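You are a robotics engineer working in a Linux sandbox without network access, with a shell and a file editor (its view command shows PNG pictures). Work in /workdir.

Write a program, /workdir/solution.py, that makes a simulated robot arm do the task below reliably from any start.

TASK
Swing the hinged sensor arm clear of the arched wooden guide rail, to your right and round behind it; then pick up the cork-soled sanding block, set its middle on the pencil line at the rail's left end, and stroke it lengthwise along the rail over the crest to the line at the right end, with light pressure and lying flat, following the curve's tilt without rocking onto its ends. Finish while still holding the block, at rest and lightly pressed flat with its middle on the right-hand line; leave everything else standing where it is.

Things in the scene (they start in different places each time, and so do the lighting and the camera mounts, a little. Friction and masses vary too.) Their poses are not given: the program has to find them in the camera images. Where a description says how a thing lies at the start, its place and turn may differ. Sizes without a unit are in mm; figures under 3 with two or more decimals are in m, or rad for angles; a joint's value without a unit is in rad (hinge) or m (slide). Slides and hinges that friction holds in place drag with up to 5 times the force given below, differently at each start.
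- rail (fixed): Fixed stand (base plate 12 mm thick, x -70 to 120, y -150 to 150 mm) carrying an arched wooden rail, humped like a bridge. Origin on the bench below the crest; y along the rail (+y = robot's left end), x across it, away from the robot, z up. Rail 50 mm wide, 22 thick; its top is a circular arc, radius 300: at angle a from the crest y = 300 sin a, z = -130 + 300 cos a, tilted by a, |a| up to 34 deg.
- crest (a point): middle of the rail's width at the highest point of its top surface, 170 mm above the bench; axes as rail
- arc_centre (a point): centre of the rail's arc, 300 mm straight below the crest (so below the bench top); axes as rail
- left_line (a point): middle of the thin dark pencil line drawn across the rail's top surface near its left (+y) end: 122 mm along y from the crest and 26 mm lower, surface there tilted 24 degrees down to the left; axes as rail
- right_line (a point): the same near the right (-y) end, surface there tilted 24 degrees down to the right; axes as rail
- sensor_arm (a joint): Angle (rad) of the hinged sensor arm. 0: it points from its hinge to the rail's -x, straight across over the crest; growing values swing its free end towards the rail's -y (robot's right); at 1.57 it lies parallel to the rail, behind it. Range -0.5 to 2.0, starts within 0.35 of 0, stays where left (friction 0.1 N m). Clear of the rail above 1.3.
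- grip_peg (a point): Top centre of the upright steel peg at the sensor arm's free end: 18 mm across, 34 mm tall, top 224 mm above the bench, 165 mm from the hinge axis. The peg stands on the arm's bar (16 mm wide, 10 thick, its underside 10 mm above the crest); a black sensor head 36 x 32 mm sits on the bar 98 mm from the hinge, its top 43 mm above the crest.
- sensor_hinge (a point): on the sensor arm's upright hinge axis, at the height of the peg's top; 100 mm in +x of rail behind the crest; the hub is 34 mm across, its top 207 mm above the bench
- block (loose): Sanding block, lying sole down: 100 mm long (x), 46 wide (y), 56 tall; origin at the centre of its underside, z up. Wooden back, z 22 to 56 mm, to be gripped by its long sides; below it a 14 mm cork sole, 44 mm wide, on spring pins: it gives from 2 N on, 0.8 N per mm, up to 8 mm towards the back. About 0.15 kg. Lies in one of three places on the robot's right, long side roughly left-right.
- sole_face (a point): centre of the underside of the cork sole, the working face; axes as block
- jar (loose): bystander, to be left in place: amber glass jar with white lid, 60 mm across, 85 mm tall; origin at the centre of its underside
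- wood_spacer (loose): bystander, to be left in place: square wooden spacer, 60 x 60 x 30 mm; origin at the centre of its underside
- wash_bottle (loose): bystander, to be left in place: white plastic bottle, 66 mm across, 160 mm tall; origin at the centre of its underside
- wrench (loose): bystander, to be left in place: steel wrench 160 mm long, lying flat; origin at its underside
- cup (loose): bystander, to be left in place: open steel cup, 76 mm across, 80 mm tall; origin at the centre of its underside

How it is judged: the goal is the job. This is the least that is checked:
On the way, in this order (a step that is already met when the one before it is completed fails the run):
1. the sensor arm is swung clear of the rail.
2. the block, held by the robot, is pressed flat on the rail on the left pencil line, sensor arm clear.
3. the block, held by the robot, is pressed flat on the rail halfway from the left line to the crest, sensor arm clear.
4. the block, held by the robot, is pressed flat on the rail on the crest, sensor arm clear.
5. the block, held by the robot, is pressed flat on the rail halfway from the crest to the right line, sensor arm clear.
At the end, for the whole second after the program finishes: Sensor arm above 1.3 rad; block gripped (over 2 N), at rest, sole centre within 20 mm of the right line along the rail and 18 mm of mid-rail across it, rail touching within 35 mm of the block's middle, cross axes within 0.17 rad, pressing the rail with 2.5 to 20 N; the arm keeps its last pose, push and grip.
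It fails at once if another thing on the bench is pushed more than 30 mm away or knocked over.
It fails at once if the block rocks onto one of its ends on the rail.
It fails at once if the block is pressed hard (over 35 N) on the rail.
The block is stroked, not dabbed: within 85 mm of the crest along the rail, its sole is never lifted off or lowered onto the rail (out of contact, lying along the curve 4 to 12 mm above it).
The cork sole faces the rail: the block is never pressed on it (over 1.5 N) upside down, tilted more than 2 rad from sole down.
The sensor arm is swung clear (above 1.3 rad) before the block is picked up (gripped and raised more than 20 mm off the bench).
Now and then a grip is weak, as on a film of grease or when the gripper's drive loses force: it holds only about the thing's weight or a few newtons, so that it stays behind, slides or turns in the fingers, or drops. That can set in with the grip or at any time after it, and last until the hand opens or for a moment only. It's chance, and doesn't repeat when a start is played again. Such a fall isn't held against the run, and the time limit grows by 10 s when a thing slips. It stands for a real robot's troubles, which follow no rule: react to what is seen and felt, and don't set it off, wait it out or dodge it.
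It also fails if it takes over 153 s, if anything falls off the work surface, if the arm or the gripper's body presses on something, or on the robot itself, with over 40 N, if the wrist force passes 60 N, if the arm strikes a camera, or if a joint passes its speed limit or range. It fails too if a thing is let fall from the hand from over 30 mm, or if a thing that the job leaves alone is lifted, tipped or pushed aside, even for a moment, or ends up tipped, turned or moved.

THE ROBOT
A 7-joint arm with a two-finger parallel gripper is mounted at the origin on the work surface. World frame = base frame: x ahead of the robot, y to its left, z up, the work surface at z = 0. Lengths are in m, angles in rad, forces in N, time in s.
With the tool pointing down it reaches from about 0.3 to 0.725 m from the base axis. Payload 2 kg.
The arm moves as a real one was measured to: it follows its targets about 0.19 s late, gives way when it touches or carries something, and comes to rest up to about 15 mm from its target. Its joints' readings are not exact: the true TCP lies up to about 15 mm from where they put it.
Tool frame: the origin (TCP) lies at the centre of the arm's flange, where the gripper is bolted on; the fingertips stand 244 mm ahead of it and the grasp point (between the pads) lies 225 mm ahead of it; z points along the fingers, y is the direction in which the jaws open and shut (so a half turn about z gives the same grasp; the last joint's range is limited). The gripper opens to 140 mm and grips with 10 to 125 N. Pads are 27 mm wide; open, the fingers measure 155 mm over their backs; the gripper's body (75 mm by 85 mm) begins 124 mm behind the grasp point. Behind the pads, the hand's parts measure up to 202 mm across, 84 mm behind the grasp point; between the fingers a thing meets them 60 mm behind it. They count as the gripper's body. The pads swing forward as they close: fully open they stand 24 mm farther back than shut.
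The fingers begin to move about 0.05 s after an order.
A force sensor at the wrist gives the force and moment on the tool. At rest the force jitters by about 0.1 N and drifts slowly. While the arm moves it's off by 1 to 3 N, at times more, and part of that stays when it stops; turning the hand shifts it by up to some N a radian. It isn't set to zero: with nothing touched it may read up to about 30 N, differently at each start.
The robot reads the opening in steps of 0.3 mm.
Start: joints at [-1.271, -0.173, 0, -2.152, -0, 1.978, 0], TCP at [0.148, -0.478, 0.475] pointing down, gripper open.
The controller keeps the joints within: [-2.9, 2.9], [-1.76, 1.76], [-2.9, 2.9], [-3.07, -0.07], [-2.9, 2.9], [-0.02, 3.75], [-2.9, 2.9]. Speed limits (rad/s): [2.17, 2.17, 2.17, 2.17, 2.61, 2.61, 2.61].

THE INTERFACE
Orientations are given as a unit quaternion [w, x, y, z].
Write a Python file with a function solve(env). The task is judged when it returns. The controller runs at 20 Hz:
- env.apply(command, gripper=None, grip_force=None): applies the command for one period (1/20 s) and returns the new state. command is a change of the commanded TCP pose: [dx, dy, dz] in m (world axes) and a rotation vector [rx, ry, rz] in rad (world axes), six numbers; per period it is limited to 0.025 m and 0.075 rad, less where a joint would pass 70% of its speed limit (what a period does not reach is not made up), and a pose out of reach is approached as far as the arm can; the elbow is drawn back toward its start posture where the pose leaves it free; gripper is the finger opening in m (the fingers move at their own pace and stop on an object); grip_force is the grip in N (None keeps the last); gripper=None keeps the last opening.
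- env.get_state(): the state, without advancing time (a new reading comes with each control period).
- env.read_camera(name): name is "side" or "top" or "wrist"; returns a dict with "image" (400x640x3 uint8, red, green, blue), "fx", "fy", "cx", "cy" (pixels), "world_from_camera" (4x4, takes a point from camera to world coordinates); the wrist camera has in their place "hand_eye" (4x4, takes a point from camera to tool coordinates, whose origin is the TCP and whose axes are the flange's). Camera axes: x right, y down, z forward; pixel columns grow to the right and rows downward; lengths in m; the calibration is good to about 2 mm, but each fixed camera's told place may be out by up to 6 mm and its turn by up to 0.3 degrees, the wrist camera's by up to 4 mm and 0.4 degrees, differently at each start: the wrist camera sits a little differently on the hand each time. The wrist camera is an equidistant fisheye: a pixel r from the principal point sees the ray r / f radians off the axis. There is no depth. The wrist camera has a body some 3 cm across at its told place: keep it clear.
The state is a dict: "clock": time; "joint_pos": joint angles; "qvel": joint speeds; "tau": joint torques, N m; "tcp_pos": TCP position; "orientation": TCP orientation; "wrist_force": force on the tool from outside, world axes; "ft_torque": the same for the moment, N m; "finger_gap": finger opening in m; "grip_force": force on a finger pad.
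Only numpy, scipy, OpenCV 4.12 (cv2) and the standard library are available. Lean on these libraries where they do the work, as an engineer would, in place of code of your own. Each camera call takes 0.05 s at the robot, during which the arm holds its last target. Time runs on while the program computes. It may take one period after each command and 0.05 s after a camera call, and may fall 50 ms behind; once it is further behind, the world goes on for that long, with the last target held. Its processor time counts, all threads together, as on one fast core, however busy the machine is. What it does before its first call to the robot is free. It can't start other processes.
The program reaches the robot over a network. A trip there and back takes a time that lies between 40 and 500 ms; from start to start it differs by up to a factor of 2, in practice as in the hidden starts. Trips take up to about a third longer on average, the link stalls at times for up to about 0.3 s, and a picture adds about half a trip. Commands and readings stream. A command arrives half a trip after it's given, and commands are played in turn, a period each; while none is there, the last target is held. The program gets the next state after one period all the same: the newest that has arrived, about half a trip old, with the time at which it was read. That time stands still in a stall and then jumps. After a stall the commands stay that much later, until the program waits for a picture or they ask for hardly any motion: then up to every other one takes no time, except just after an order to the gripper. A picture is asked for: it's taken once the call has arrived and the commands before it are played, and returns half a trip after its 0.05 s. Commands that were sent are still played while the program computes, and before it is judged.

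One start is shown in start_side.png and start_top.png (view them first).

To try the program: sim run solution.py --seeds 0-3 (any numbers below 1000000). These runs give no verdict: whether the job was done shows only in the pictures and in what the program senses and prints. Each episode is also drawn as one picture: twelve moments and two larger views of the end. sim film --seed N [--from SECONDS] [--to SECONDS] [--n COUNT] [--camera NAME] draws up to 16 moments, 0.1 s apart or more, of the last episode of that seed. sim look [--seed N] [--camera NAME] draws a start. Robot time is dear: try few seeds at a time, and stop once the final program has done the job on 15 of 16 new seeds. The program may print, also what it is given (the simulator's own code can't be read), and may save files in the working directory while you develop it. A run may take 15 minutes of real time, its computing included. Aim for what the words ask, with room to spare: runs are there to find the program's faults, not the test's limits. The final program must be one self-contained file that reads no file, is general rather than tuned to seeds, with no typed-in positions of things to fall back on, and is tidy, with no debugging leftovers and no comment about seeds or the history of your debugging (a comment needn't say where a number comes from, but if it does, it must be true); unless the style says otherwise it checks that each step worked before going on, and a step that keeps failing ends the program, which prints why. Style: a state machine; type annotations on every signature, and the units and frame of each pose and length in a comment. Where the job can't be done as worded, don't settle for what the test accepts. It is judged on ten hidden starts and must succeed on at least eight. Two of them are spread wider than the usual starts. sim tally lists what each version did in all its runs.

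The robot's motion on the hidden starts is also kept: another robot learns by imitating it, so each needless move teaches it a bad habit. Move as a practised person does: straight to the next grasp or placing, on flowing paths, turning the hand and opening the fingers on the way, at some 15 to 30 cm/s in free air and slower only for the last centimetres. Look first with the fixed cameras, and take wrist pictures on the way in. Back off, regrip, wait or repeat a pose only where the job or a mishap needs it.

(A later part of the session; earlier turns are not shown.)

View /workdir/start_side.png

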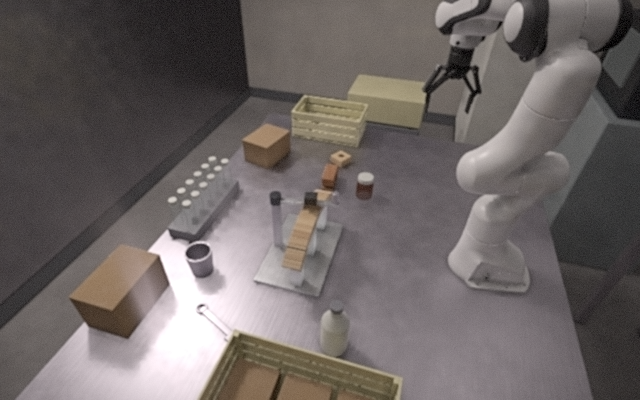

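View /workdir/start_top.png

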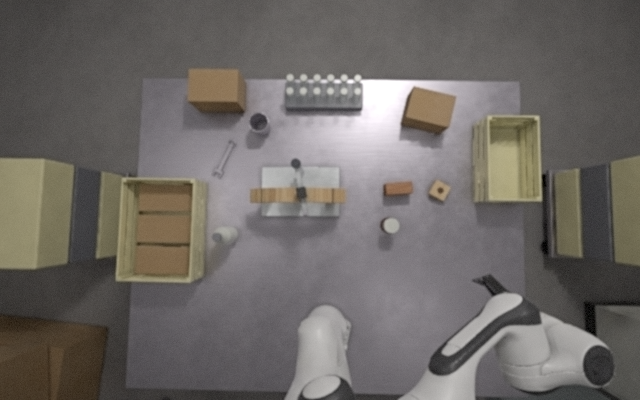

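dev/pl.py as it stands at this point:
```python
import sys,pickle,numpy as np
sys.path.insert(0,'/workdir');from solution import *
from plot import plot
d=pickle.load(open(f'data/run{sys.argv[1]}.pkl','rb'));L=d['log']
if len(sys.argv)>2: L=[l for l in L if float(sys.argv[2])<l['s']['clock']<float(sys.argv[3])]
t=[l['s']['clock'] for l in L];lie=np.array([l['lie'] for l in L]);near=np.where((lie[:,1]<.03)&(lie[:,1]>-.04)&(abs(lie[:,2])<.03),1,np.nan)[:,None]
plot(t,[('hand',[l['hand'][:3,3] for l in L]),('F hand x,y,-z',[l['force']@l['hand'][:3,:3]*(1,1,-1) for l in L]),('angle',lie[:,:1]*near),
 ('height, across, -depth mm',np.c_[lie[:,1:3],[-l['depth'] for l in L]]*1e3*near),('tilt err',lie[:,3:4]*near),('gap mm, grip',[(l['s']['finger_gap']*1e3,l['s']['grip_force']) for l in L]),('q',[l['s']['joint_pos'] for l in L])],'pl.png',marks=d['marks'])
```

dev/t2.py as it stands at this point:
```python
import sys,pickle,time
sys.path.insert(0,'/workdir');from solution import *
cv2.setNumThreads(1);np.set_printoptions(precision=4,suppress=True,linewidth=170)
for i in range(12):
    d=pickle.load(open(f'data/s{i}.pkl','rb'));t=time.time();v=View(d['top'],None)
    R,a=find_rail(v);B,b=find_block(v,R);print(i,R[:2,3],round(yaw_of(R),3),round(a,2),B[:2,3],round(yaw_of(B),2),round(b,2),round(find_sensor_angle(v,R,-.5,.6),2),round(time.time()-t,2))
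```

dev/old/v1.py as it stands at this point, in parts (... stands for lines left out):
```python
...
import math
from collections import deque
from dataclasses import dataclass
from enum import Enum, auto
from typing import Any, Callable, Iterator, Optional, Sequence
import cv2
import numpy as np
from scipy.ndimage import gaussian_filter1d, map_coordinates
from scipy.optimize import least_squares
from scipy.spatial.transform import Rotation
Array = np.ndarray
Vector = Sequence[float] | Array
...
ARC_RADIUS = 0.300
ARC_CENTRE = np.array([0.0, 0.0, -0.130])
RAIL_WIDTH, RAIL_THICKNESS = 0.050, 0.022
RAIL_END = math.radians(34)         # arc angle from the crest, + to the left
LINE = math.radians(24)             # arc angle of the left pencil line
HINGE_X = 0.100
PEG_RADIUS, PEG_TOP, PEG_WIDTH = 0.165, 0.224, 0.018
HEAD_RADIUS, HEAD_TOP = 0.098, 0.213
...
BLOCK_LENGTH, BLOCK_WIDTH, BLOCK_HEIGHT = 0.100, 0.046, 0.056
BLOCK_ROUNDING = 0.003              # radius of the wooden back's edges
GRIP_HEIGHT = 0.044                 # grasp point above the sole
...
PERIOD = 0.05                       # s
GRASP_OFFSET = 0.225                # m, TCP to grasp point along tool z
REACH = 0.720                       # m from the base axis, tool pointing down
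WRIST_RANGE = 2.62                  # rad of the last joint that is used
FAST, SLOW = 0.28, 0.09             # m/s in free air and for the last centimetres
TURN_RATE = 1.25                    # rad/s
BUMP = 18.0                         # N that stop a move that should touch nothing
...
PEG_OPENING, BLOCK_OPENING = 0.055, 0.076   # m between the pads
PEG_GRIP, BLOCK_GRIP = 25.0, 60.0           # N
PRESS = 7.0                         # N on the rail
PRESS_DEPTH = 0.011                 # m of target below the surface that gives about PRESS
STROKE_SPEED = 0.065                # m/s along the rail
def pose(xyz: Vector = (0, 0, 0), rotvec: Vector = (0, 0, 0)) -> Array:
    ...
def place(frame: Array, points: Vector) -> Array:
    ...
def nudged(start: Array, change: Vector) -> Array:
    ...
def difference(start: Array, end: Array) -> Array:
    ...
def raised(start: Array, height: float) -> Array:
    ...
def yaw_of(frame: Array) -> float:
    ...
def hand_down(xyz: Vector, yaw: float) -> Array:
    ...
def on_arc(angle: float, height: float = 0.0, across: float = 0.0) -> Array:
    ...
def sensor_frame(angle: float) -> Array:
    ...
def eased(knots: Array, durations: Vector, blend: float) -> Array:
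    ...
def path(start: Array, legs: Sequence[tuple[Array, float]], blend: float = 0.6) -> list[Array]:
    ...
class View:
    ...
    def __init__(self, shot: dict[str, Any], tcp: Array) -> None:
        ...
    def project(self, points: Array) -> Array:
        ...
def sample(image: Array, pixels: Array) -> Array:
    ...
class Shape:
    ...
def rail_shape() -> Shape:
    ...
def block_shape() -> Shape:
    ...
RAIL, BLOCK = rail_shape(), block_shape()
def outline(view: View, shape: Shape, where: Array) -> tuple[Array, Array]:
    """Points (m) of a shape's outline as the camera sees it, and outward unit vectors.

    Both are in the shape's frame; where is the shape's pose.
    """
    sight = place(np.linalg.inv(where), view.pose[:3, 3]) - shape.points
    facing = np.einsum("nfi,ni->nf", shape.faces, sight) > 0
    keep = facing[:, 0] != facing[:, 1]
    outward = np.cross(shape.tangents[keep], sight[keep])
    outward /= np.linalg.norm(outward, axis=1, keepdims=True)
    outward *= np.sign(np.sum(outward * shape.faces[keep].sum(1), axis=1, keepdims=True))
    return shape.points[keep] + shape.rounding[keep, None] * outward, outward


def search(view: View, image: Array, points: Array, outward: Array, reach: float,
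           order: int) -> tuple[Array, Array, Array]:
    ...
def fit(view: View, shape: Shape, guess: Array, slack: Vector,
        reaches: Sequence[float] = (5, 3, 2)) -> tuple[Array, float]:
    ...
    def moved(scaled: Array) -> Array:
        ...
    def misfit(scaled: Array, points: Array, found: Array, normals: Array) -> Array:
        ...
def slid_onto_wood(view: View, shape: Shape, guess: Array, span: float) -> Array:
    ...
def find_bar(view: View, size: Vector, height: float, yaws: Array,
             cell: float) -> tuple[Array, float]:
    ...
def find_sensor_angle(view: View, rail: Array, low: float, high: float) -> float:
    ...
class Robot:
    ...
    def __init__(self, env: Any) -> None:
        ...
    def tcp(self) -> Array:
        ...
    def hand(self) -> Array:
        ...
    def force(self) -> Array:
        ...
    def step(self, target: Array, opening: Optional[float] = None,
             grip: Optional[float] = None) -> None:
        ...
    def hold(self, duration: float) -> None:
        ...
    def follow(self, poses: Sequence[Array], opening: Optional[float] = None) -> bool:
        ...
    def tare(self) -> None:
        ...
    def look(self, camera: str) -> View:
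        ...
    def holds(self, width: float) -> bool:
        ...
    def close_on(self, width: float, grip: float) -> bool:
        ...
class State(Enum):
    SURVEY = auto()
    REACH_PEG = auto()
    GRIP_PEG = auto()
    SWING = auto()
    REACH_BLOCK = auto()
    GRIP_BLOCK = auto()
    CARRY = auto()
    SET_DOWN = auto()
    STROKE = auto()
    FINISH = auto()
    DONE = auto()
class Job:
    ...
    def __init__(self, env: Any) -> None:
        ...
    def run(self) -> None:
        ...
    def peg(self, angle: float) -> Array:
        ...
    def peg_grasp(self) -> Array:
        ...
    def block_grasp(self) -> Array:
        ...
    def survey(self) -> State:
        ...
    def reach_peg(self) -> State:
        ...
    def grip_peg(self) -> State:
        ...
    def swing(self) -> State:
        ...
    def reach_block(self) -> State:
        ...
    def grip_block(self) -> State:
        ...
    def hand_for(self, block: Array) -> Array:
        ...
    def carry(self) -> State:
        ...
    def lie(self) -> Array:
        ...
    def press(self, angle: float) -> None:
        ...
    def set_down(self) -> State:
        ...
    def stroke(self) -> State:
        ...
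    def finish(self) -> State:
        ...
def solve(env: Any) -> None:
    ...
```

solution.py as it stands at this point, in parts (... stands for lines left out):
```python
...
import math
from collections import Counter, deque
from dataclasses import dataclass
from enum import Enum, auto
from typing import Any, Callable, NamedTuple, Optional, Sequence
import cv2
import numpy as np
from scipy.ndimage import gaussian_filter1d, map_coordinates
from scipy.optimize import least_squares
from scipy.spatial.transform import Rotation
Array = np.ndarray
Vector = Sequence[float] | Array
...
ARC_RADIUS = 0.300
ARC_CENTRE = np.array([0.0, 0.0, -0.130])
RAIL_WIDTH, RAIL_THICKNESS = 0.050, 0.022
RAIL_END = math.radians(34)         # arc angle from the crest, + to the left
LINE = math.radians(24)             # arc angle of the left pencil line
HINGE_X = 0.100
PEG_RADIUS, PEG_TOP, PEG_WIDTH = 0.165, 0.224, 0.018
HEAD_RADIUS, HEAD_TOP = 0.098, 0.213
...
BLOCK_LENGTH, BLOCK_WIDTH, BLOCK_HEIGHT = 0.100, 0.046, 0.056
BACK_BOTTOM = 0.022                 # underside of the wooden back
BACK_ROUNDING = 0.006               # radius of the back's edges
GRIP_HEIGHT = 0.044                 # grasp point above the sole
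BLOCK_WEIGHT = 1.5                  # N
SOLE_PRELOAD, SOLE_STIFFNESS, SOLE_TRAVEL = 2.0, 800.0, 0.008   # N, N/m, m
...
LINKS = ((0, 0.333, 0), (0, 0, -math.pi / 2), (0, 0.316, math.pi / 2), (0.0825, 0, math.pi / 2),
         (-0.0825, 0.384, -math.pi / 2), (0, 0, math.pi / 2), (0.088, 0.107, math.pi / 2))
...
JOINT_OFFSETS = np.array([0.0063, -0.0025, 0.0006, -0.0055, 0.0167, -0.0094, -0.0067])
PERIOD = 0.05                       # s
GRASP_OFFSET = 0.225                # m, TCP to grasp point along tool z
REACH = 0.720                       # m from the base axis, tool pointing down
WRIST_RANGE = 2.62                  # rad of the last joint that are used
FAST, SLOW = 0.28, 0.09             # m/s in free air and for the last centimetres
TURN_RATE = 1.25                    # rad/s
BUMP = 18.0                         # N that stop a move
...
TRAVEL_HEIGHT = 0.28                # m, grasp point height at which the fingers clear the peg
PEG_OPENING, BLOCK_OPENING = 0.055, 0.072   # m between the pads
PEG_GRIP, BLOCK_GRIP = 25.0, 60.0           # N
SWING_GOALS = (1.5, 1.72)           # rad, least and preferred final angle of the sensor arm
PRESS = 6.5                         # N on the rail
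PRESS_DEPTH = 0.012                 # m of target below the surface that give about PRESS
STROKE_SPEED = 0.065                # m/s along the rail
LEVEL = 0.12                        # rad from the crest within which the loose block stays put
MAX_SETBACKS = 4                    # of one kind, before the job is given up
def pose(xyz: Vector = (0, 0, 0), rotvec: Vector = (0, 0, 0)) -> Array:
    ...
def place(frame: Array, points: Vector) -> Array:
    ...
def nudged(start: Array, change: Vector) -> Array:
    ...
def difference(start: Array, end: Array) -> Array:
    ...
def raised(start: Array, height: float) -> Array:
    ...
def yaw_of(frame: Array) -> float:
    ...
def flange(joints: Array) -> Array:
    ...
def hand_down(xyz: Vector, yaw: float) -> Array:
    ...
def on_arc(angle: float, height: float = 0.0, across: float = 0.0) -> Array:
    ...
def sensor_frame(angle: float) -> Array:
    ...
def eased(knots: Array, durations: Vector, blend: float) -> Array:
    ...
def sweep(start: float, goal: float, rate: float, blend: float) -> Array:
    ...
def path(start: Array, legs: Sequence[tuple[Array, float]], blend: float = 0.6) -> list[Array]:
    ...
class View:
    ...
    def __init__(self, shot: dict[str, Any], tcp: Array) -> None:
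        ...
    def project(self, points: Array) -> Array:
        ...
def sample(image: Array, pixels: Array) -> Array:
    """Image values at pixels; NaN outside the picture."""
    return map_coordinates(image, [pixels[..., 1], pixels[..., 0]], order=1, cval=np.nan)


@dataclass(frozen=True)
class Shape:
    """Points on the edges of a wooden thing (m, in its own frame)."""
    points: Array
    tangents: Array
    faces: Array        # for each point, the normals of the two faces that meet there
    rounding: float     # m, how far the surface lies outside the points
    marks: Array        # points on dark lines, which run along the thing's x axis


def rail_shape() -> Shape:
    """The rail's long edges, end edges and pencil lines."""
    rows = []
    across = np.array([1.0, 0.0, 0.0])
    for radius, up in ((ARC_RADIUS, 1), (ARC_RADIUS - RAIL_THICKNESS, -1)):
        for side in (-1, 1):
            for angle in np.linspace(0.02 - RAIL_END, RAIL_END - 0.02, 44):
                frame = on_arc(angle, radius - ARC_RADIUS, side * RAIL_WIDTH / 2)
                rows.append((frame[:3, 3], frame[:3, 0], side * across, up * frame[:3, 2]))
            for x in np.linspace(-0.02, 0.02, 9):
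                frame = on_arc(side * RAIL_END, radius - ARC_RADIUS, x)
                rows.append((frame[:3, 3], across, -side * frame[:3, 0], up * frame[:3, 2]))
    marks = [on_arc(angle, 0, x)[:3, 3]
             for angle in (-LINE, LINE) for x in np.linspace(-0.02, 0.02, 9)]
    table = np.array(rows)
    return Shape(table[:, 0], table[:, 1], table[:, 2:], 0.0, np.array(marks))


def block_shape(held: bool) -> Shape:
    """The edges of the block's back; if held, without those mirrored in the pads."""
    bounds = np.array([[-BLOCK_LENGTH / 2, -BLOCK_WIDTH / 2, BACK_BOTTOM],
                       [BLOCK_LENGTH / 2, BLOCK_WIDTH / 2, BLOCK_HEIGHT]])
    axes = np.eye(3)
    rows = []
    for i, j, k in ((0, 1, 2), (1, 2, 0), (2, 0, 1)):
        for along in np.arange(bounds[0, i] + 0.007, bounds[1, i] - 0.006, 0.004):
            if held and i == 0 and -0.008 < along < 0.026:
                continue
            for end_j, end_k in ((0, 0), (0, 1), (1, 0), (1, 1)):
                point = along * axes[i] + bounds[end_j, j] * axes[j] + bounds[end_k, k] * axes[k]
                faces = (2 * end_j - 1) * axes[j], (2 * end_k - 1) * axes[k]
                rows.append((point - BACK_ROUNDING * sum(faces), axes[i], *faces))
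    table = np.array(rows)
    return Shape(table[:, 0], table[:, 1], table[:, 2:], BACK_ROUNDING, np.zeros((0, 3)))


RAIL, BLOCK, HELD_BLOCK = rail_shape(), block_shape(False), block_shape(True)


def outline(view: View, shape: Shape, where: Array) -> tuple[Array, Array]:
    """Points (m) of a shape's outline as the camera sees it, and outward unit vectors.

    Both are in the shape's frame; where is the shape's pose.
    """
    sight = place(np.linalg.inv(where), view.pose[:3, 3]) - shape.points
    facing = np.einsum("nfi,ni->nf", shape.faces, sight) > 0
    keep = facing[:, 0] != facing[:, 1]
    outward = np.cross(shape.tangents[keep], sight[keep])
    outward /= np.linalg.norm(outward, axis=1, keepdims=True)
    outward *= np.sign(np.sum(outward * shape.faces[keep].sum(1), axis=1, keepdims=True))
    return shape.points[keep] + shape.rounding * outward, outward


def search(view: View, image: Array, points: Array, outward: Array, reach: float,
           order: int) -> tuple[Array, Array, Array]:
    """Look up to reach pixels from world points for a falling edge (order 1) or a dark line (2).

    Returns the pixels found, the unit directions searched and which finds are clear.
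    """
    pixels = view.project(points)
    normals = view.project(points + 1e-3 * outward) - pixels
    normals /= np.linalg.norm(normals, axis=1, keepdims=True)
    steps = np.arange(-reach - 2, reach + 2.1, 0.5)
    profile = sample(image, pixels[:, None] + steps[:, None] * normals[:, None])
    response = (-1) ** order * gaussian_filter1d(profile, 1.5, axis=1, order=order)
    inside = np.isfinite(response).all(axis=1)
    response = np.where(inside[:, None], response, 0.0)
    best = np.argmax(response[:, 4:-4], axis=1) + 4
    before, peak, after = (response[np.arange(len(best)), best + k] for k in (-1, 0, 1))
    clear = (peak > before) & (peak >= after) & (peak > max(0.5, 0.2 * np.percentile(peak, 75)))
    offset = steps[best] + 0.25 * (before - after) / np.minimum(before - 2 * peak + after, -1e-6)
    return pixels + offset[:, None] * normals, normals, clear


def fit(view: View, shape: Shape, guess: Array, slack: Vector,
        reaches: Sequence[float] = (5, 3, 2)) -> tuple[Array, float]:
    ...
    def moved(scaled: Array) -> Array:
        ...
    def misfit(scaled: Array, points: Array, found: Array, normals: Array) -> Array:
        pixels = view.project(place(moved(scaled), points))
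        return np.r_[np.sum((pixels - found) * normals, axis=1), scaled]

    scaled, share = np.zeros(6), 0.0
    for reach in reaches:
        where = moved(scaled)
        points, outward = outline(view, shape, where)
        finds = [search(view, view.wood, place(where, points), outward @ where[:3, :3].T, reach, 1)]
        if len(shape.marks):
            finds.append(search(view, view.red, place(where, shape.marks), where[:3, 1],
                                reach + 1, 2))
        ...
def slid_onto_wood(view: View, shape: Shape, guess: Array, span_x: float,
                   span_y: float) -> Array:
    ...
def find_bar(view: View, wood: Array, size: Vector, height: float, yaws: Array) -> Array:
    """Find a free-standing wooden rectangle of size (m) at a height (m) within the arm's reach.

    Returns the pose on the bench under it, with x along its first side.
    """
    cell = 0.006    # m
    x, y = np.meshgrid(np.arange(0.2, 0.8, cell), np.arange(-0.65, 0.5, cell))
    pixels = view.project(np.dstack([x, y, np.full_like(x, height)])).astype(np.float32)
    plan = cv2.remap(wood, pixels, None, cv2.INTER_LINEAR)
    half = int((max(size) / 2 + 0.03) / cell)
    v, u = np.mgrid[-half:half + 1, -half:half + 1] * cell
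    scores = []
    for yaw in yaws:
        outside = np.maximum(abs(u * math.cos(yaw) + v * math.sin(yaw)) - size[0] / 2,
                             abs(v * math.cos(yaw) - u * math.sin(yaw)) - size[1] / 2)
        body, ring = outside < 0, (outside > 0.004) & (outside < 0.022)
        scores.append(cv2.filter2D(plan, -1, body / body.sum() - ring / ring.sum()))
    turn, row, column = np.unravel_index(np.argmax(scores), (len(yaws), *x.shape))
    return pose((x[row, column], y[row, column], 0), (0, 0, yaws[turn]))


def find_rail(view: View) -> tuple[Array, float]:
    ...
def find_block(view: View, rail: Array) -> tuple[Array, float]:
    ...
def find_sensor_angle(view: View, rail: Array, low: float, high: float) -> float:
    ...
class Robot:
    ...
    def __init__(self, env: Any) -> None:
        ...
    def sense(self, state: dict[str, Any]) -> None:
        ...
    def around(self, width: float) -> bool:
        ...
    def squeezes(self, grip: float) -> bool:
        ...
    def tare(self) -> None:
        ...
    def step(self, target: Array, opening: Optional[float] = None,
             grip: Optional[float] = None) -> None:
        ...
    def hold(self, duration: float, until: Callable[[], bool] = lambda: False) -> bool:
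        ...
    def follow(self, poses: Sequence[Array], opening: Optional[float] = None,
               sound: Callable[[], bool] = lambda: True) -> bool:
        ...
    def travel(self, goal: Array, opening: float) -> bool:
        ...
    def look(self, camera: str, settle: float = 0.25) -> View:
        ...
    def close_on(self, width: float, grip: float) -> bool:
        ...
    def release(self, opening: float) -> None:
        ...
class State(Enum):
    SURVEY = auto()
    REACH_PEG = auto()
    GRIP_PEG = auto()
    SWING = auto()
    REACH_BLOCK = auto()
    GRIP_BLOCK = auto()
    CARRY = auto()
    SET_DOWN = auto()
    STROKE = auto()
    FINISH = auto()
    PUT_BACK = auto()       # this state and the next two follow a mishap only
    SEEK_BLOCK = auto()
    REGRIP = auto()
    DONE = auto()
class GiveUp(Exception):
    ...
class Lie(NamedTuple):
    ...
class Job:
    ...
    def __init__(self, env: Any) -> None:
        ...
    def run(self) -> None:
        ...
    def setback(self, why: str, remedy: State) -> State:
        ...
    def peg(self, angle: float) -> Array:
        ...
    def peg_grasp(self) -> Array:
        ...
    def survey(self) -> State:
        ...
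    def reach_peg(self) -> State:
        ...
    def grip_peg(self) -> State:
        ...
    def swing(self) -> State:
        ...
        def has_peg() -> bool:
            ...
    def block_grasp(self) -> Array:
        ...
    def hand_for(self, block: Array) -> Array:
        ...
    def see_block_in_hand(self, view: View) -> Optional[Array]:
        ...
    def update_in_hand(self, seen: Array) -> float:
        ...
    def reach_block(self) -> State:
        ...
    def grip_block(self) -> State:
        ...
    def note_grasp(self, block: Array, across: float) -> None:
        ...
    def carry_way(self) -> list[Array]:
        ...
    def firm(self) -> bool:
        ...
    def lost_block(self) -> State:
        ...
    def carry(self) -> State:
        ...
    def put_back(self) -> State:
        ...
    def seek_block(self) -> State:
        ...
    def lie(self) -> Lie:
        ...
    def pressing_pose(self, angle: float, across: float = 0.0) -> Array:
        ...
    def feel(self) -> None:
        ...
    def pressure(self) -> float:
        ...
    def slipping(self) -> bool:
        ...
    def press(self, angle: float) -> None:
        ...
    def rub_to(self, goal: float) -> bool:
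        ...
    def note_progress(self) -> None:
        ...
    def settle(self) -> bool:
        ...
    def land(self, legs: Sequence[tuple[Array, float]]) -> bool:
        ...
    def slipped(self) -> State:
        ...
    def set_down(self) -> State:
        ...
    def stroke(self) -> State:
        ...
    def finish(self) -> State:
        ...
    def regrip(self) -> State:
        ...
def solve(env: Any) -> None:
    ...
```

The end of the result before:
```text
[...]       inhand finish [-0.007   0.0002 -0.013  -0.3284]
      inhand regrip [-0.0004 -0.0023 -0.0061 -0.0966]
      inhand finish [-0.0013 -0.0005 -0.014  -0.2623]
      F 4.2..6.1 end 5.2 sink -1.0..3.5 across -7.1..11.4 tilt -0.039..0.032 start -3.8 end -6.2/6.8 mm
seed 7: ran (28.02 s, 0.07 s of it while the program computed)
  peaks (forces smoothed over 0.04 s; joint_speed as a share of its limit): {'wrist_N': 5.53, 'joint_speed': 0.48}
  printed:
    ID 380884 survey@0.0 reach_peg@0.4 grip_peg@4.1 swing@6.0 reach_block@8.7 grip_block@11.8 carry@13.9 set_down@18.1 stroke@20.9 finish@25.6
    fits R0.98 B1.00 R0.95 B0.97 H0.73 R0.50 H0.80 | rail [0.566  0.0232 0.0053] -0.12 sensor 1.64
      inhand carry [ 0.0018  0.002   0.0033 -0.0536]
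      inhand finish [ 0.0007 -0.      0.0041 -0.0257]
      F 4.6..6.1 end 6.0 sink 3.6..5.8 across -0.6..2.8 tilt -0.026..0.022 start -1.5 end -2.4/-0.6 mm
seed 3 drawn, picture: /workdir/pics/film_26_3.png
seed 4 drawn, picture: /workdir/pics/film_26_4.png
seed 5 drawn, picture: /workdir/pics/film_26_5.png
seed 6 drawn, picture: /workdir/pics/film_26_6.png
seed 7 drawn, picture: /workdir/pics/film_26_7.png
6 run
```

```bash
cd /workdir/dev; cp data/run[3-7].pkl old/; cat > ov.py <<'E'
import sys,pickle
sys.path.insert(0,'/workdir');from solution import *
np.set_printoptions(precision=4,suppress=True,linewidth=170)
ims=[]
for sd in (3,4,5,6,7):
    d=pickle.load(open(f'old/run{sd}.pkl','rb'));row=[]
    for x in [d['shots'][3],d['shots'][4]]:
        T=flange(x['s']['joint_pos']+JOINT_OFFSETS);v=View(x['shot'],T);H=T@pose((0,0,.225))
        G=slid_onto_wood(v,HELD_BLOCK,H@x['in_hand'],.03,.006)
        B,q=fit(v,HELD_BLOCK,G,(0.02,0.005,0.02,0,0.3,0.02),(14,7,3,2))
        for im in (cv2.cvtColor(np.clip(v.wood*4+30,0,255).astype(np.uint8),cv2.COLOR_GRAY2BGR),x['shot']['image'][...,::-1]):
            im=cv2.resize(im,None,fx=3,fy=3,interpolation=cv2.INTER_CUBIC)
            for u in v.project(place(B,outline(v,HELD_BLOCK,B)[0])): cv2.circle(im,tuple(((u+.5)*3).astype(int)),1,(0,255,0),-1)
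            row.append(im[390:990,720:1110])
    ims.append(np.vstack([row[0],row[2],row[3]]))
cv2.imwrite('t.png',np.hstack(ims))
E
python3 ov.py; python3 pl.py 3 13 36
```

View /workdir/dev/t.png

View /workdir/dev/pl.png

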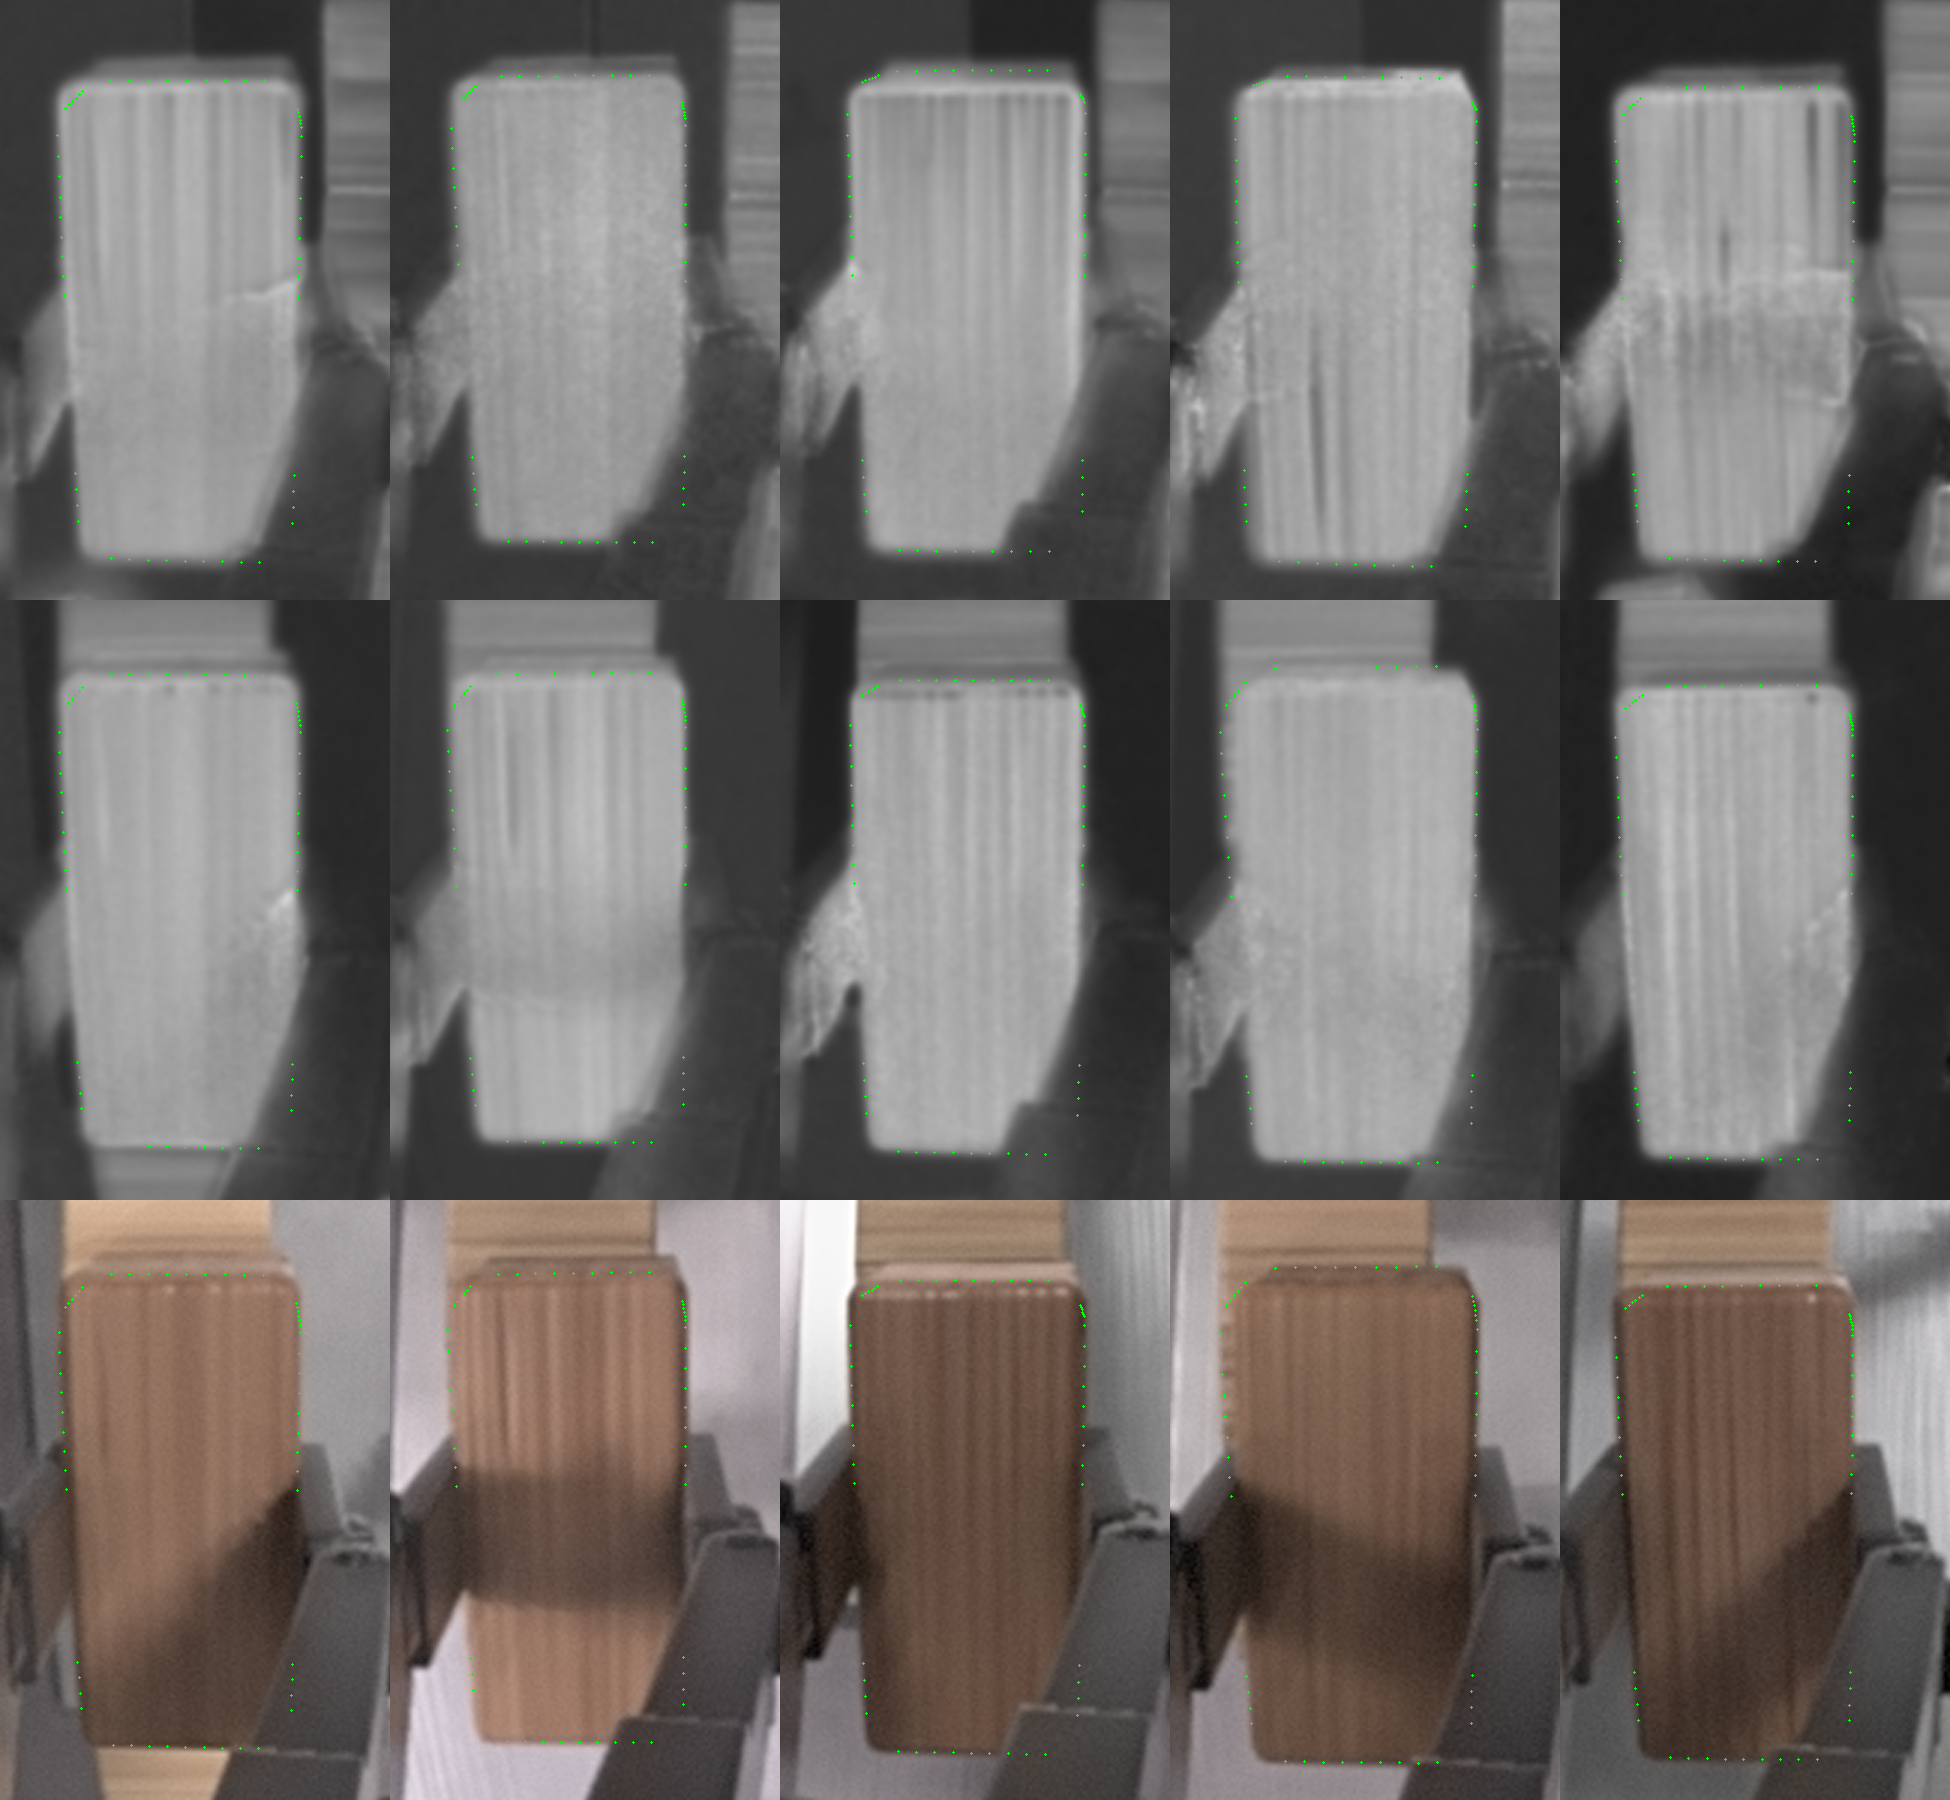

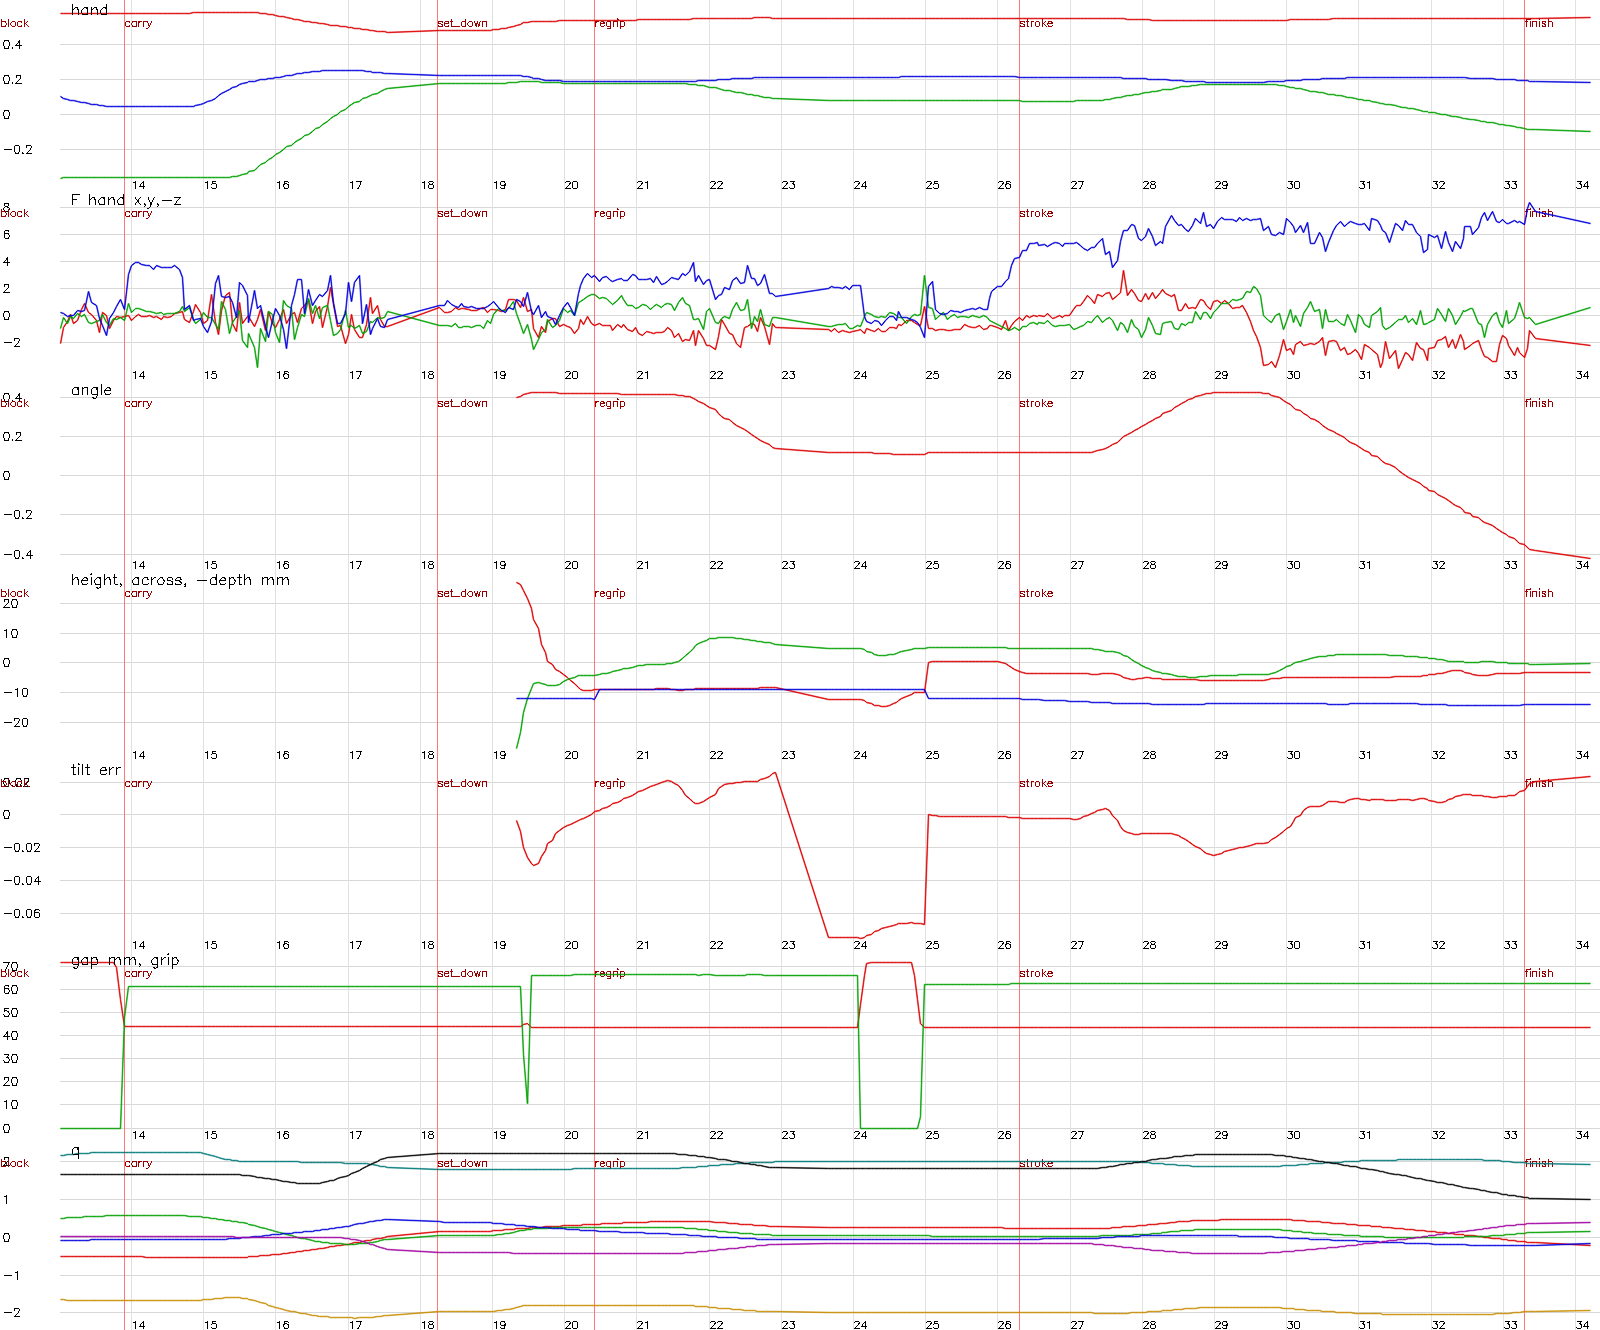

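```bash
cd /workdir; cat > dev/ed.py <<'E'
class Ed:
    def __init__(s): s.t=open('/workdir/solution.py').read()
    def rep(s,a,b):
        assert s.t.count(a)==1,(s.t.count(a),a); s.t=s.t.replace(a,b)
    def between(s,a,z,b):
        i=s.t.index(a);j=s.t.index(z,i);s.t=s.t[:i]+b+s.t[j:]
    def save(s): open('/workdir/solution.py','w').write(s.t)
E
cd dev; python3 - <<'E'
from ed import Ed
e=Ed()
e.rep("    rounding: float     # m, how far the surface lies outside the points\n","    rounding: Array     # m, how far the surface lies outside each point\n")
e.rep("which run along the thing's x axis\n","which run along the thing's x axis\n    layered: bool       # its outline is the outermost of several edges, not the strongest\n")
e.rep("    return Shape(table[:, 0], table[:, 1], table[:, 2:], 0.0, np.array(marks))","    return Shape(table[:, 0], table[:, 1], table[:, 2:], np.zeros(len(rows)), np.array(marks), False)")
e.between("def block_shape","def outline(",'''def block_shape(held: bool) -> Shape:
    """The edges of the block's back, or of the whole block as far as it shows when held.

    Held, its sides are mirrored in the pads and hidden by a finger from about its middle on.
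    """
    bounds = np.array([[-BLOCK_LENGTH / 2, -BLOCK_WIDTH / 2, 0.0 if held else BACK_BOTTOM],
                       [BLOCK_LENGTH / 2, BLOCK_WIDTH / 2, BLOCK_HEIGHT]])
    axes = np.eye(3)
    rows, rounding = [], []
    for i, j, k in ((0, 1, 2), (1, 2, 0)):
        for along in np.arange(bounds[0, i] + 0.007, bounds[1, i] - 0.006, 0.003):
            for end_j, end_k in ((0, 0), (0, 1), (1, 0), (1, 1)):
                point = along * axes[i] + bounds[end_j, j] * axes[j] + bounds[end_k, k] * axes[k]
                if held and point[0] > -0.008 and (point[0] < 0.032 or point[1] < -0.006):
                    continue
                faces = (2 * end_j - 1) * axes[j], (2 * end_k - 1) * axes[k]
                rounding.append(BACK_ROUNDING if point[2] > 0 else 0.0)
                rows.append((point - rounding[-1] * sum(faces), axes[i], *faces))
    table = np.array(rows)
    return Shape(table[:, 0], table[:, 1], table[:, 2:], np.array(rounding), np.zeros((0, 3)), held)


RAIL, BLOCK, HELD_BLOCK = rail_shape(), block_shape(False), block_shape(True)


''')
e.rep("shape.rounding * outward","shape.rounding[keep, None] * outward")
e.rep("           order: int) -> tuple","           order: int, outermost: bool) -> tuple")
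e.rep('''    best = np.argmax(response[:, 4:-4], axis=1) + 4
''','''    merit = response[:, 4:-4]
    if outermost:
        peaks = (merit >= response[:, 5:-3]) & (merit > response[:, 3:-5])
        peaks &= merit > 0.35 * merit.max(axis=1, keepdims=True)
        merit = peaks * np.arange(1, peaks.shape[1] + 1)
    best = np.argmax(merit, axis=1) + 4
''')
e.rep("outward @ where[:3, :3].T, reach, 1)]","outward @ where[:3, :3].T,\n                        reach, 1, shape.layered)]")
e.rep("reach + 1, 2))","reach + 1, 2, False))")
e.rep("        scores.append(cv2.filter2D(plan, -1, body / body.sum() - ring / ring.sum()))","        scores.append(cv2.filter2D(plan, -1, body / body.sum() - ring / ring.sum(),\n                                   borderType=cv2.BORDER_REPLICATE))")
e.rep("np.arange(0.2, 0.8, cell)","np.arange(0.2, 0.76, cell)")
e.save()
E
python3 t2.py; cat > ov2.py <<'E'
import sys,pickle
sys.path.insert(0,'/workdir');from solution import *
np.set_printoptions(precision=4,suppress=True,linewidth=170)
for sd in (0,1,3,4,5,6,7):
    d=pickle.load(open(f'old/run{sd}.pkl','rb'));S=d['shots']
    V=[View(x['shot'],flange(x['s']['joint_pos']+JOINT_OFFSETS)) for x in S]
    R0,_=find_rail(V[0]);R1,a=fit(V[1],RAIL,slid_onto_wood(V[1],RAIL,R0,.03,.03),(.02,.02,0,0,0,.03));R2,b=fit(V[3],RAIL,R1,(0.008,0.008,0,0,0,0.005),(10,4,2))
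    print(sd,'rail',difference(R0,R1)[[0,1,5]],round(a,2),difference(R1,R2)[[0,1,5]],round(b,2))
    for k,x in list(enumerate(S))[3:]:
        v=V[k];H=flange(x['s']['joint_pos']+JOINT_OFFSETS)@pose((0,0,.225));I=pose((0,0,.044 if sd>1 else .04),(np.pi,0,0))
        if k==3:
            G=slid_onto_wood(v,HELD_BLOCK,H@I,.03,.006)
            B,q=fit(v,HELD_BLOCK,G,(0.01,0.005,0.01,0,0.15,0.005),(12,8,4,2))
        else:
            G=slid_onto_wood(v,BLOCK,H@I,.03,.006)
            B,q=fit(v,BLOCK,G,(0.02,0.005,0.002,0,0,0.005),(5,3,2))
        print('   ',x['state'],difference(I,np.linalg.inv(H)@B)[[0,1,2,4]],round(q,2))
E
python3 ov2.py
```

```text
0 [0.5336 0.02  ] -0.243 0.98 [ 0.5024 -0.2279] 1.92 1.0 0.2 0.15
1 [0.5867 0.1238] 0.067 0.95 [ 0.5472 -0.2816] 2.11 1.0 -0.2 0.18
2 [0.4848 0.1652] -0.209 0.98 [ 0.5278 -0.2095] 0.72 1.0 0.28 0.18
3 [0.5433 0.0329] 0.046 0.94 [ 0.5756 -0.3644] 0.89 1.0 0.33 0.19
4 [0.5127 0.0482] -0.212 0.98 [ 0.4274 -0.2066] 0.88 1.0 0.05 0.18
5 [0.4858 0.168 ] 0.097 0.94 [ 0.4983 -0.2757] 1.17 0.99 -0.14 0.19
6 [0.5845 0.1413] -0.063 0.98 [ 0.4905 -0.1812] 1.22 1.0 0.29 0.18
7 [0.5591 0.02  ] -0.135 0.98 [ 0.4914 -0.3189] 2.08 1.0 0.15 0.19
8 [0.4729 0.1281] 0.14 0.97 [ 0.5709 -0.1448] 1.26 1.0 -0.12 0.18
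9 [0.5928 0.018 ] 0.141 0.98 [ 0.459  -0.3549] 2.23 1.0 0.24 0.19
10 [0.4533 0.1636] 0.166 0.94 [ 0.5343 -0.2653] 1.44 1.0 -0.15 0.19
11 [0.4736 0.0282] -0.234 0.96 [ 0.4792 -0.4739] 0.84 1.0 -0.06 0.19
0 rail [-0.0083 -0.0005  0.0035] 0.9 [ 0.0034 -0.0029  0.0039] 0.58
    carry [-0.0028  0.0004  0.0051 -0.0612] 0.96
    finish [-0.003   0.0001  0.0033 -0.    ] 0.85
1 rail [ 0.0003 -0.0056  0.0063] 0.95 [ 0.0028 -0.005   0.0064] 0.65
    carry [-0.0005  0.0039 -0.0003  0.0802] 0.7
    finish [-0.0016  0.0036  0.0026 -0.    ] 0.84
3 rail [-0.0002  0.0065 -0.0018] 0.9 [ 0.0066 -0.0018  0.0326] 0.32
    carry [ 0.002   0.0007 -0.0037  0.1195] 0.81
    regrip [ 0.0015  0.0013  0.0063 -0.    ] 0.84
    finish [-0.0035  0.0011  0.0085 -0.    ] 0.89
4 rail [0.0028 0.0035 0.0079] 0.81 [ 0.0042 -0.0031  0.0007] 0.35
    carry [-0.0005  0.0014  0.0066 -0.0044] 0.85
    finish [0.0015 0.0014 0.0088 0.    ] 0.72
5 rail [0.0023 0.006  0.004 ] 0.87 [ 0.0011 -0.0004  0.0022] 0.46
    carry [ 0.0009 -0.0003  0.0039  0.0091] 0.79
    finish [0.0032 0.     0.0075 0.    ] 0.73
6 rail [0.0025 0.0037 0.0016] 0.94 [ 0.0065 -0.0059  0.0087] 0.46
    carry [ 0.0017  0.0007  0.0025 -0.0582] 0.91
    finish [ 0.0023 -0.      0.0015 -0.    ] 0.7
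    regrip [ 0.0019 -0.0002 -0.0002  0.    ] 0.74
    finish [ 0.0029 -0.     -0.     -0.    ] 0.77
    regrip [ 0.0024 -0.0003 -0.0012 -0.    ] 0.7
    finish [0.011  0.0001 0.0001 0.    ] 0.77
    regrip [ 0.0107 -0.0002 -0.0007  0.    ] 0.68
    finish [ 0.0161 -0.0003 -0.0013 -0.    ] 0.56
7 rail [0.0021 0.004  0.0006] 0.95 [ 0.0061 -0.004   0.021 ] 0.47
    carry [ 0.0018  0.0018  0.0032 -0.0356] 0.79
    finish [ 0.0041  0.0021  0.006  -0.    ] 0.83
```

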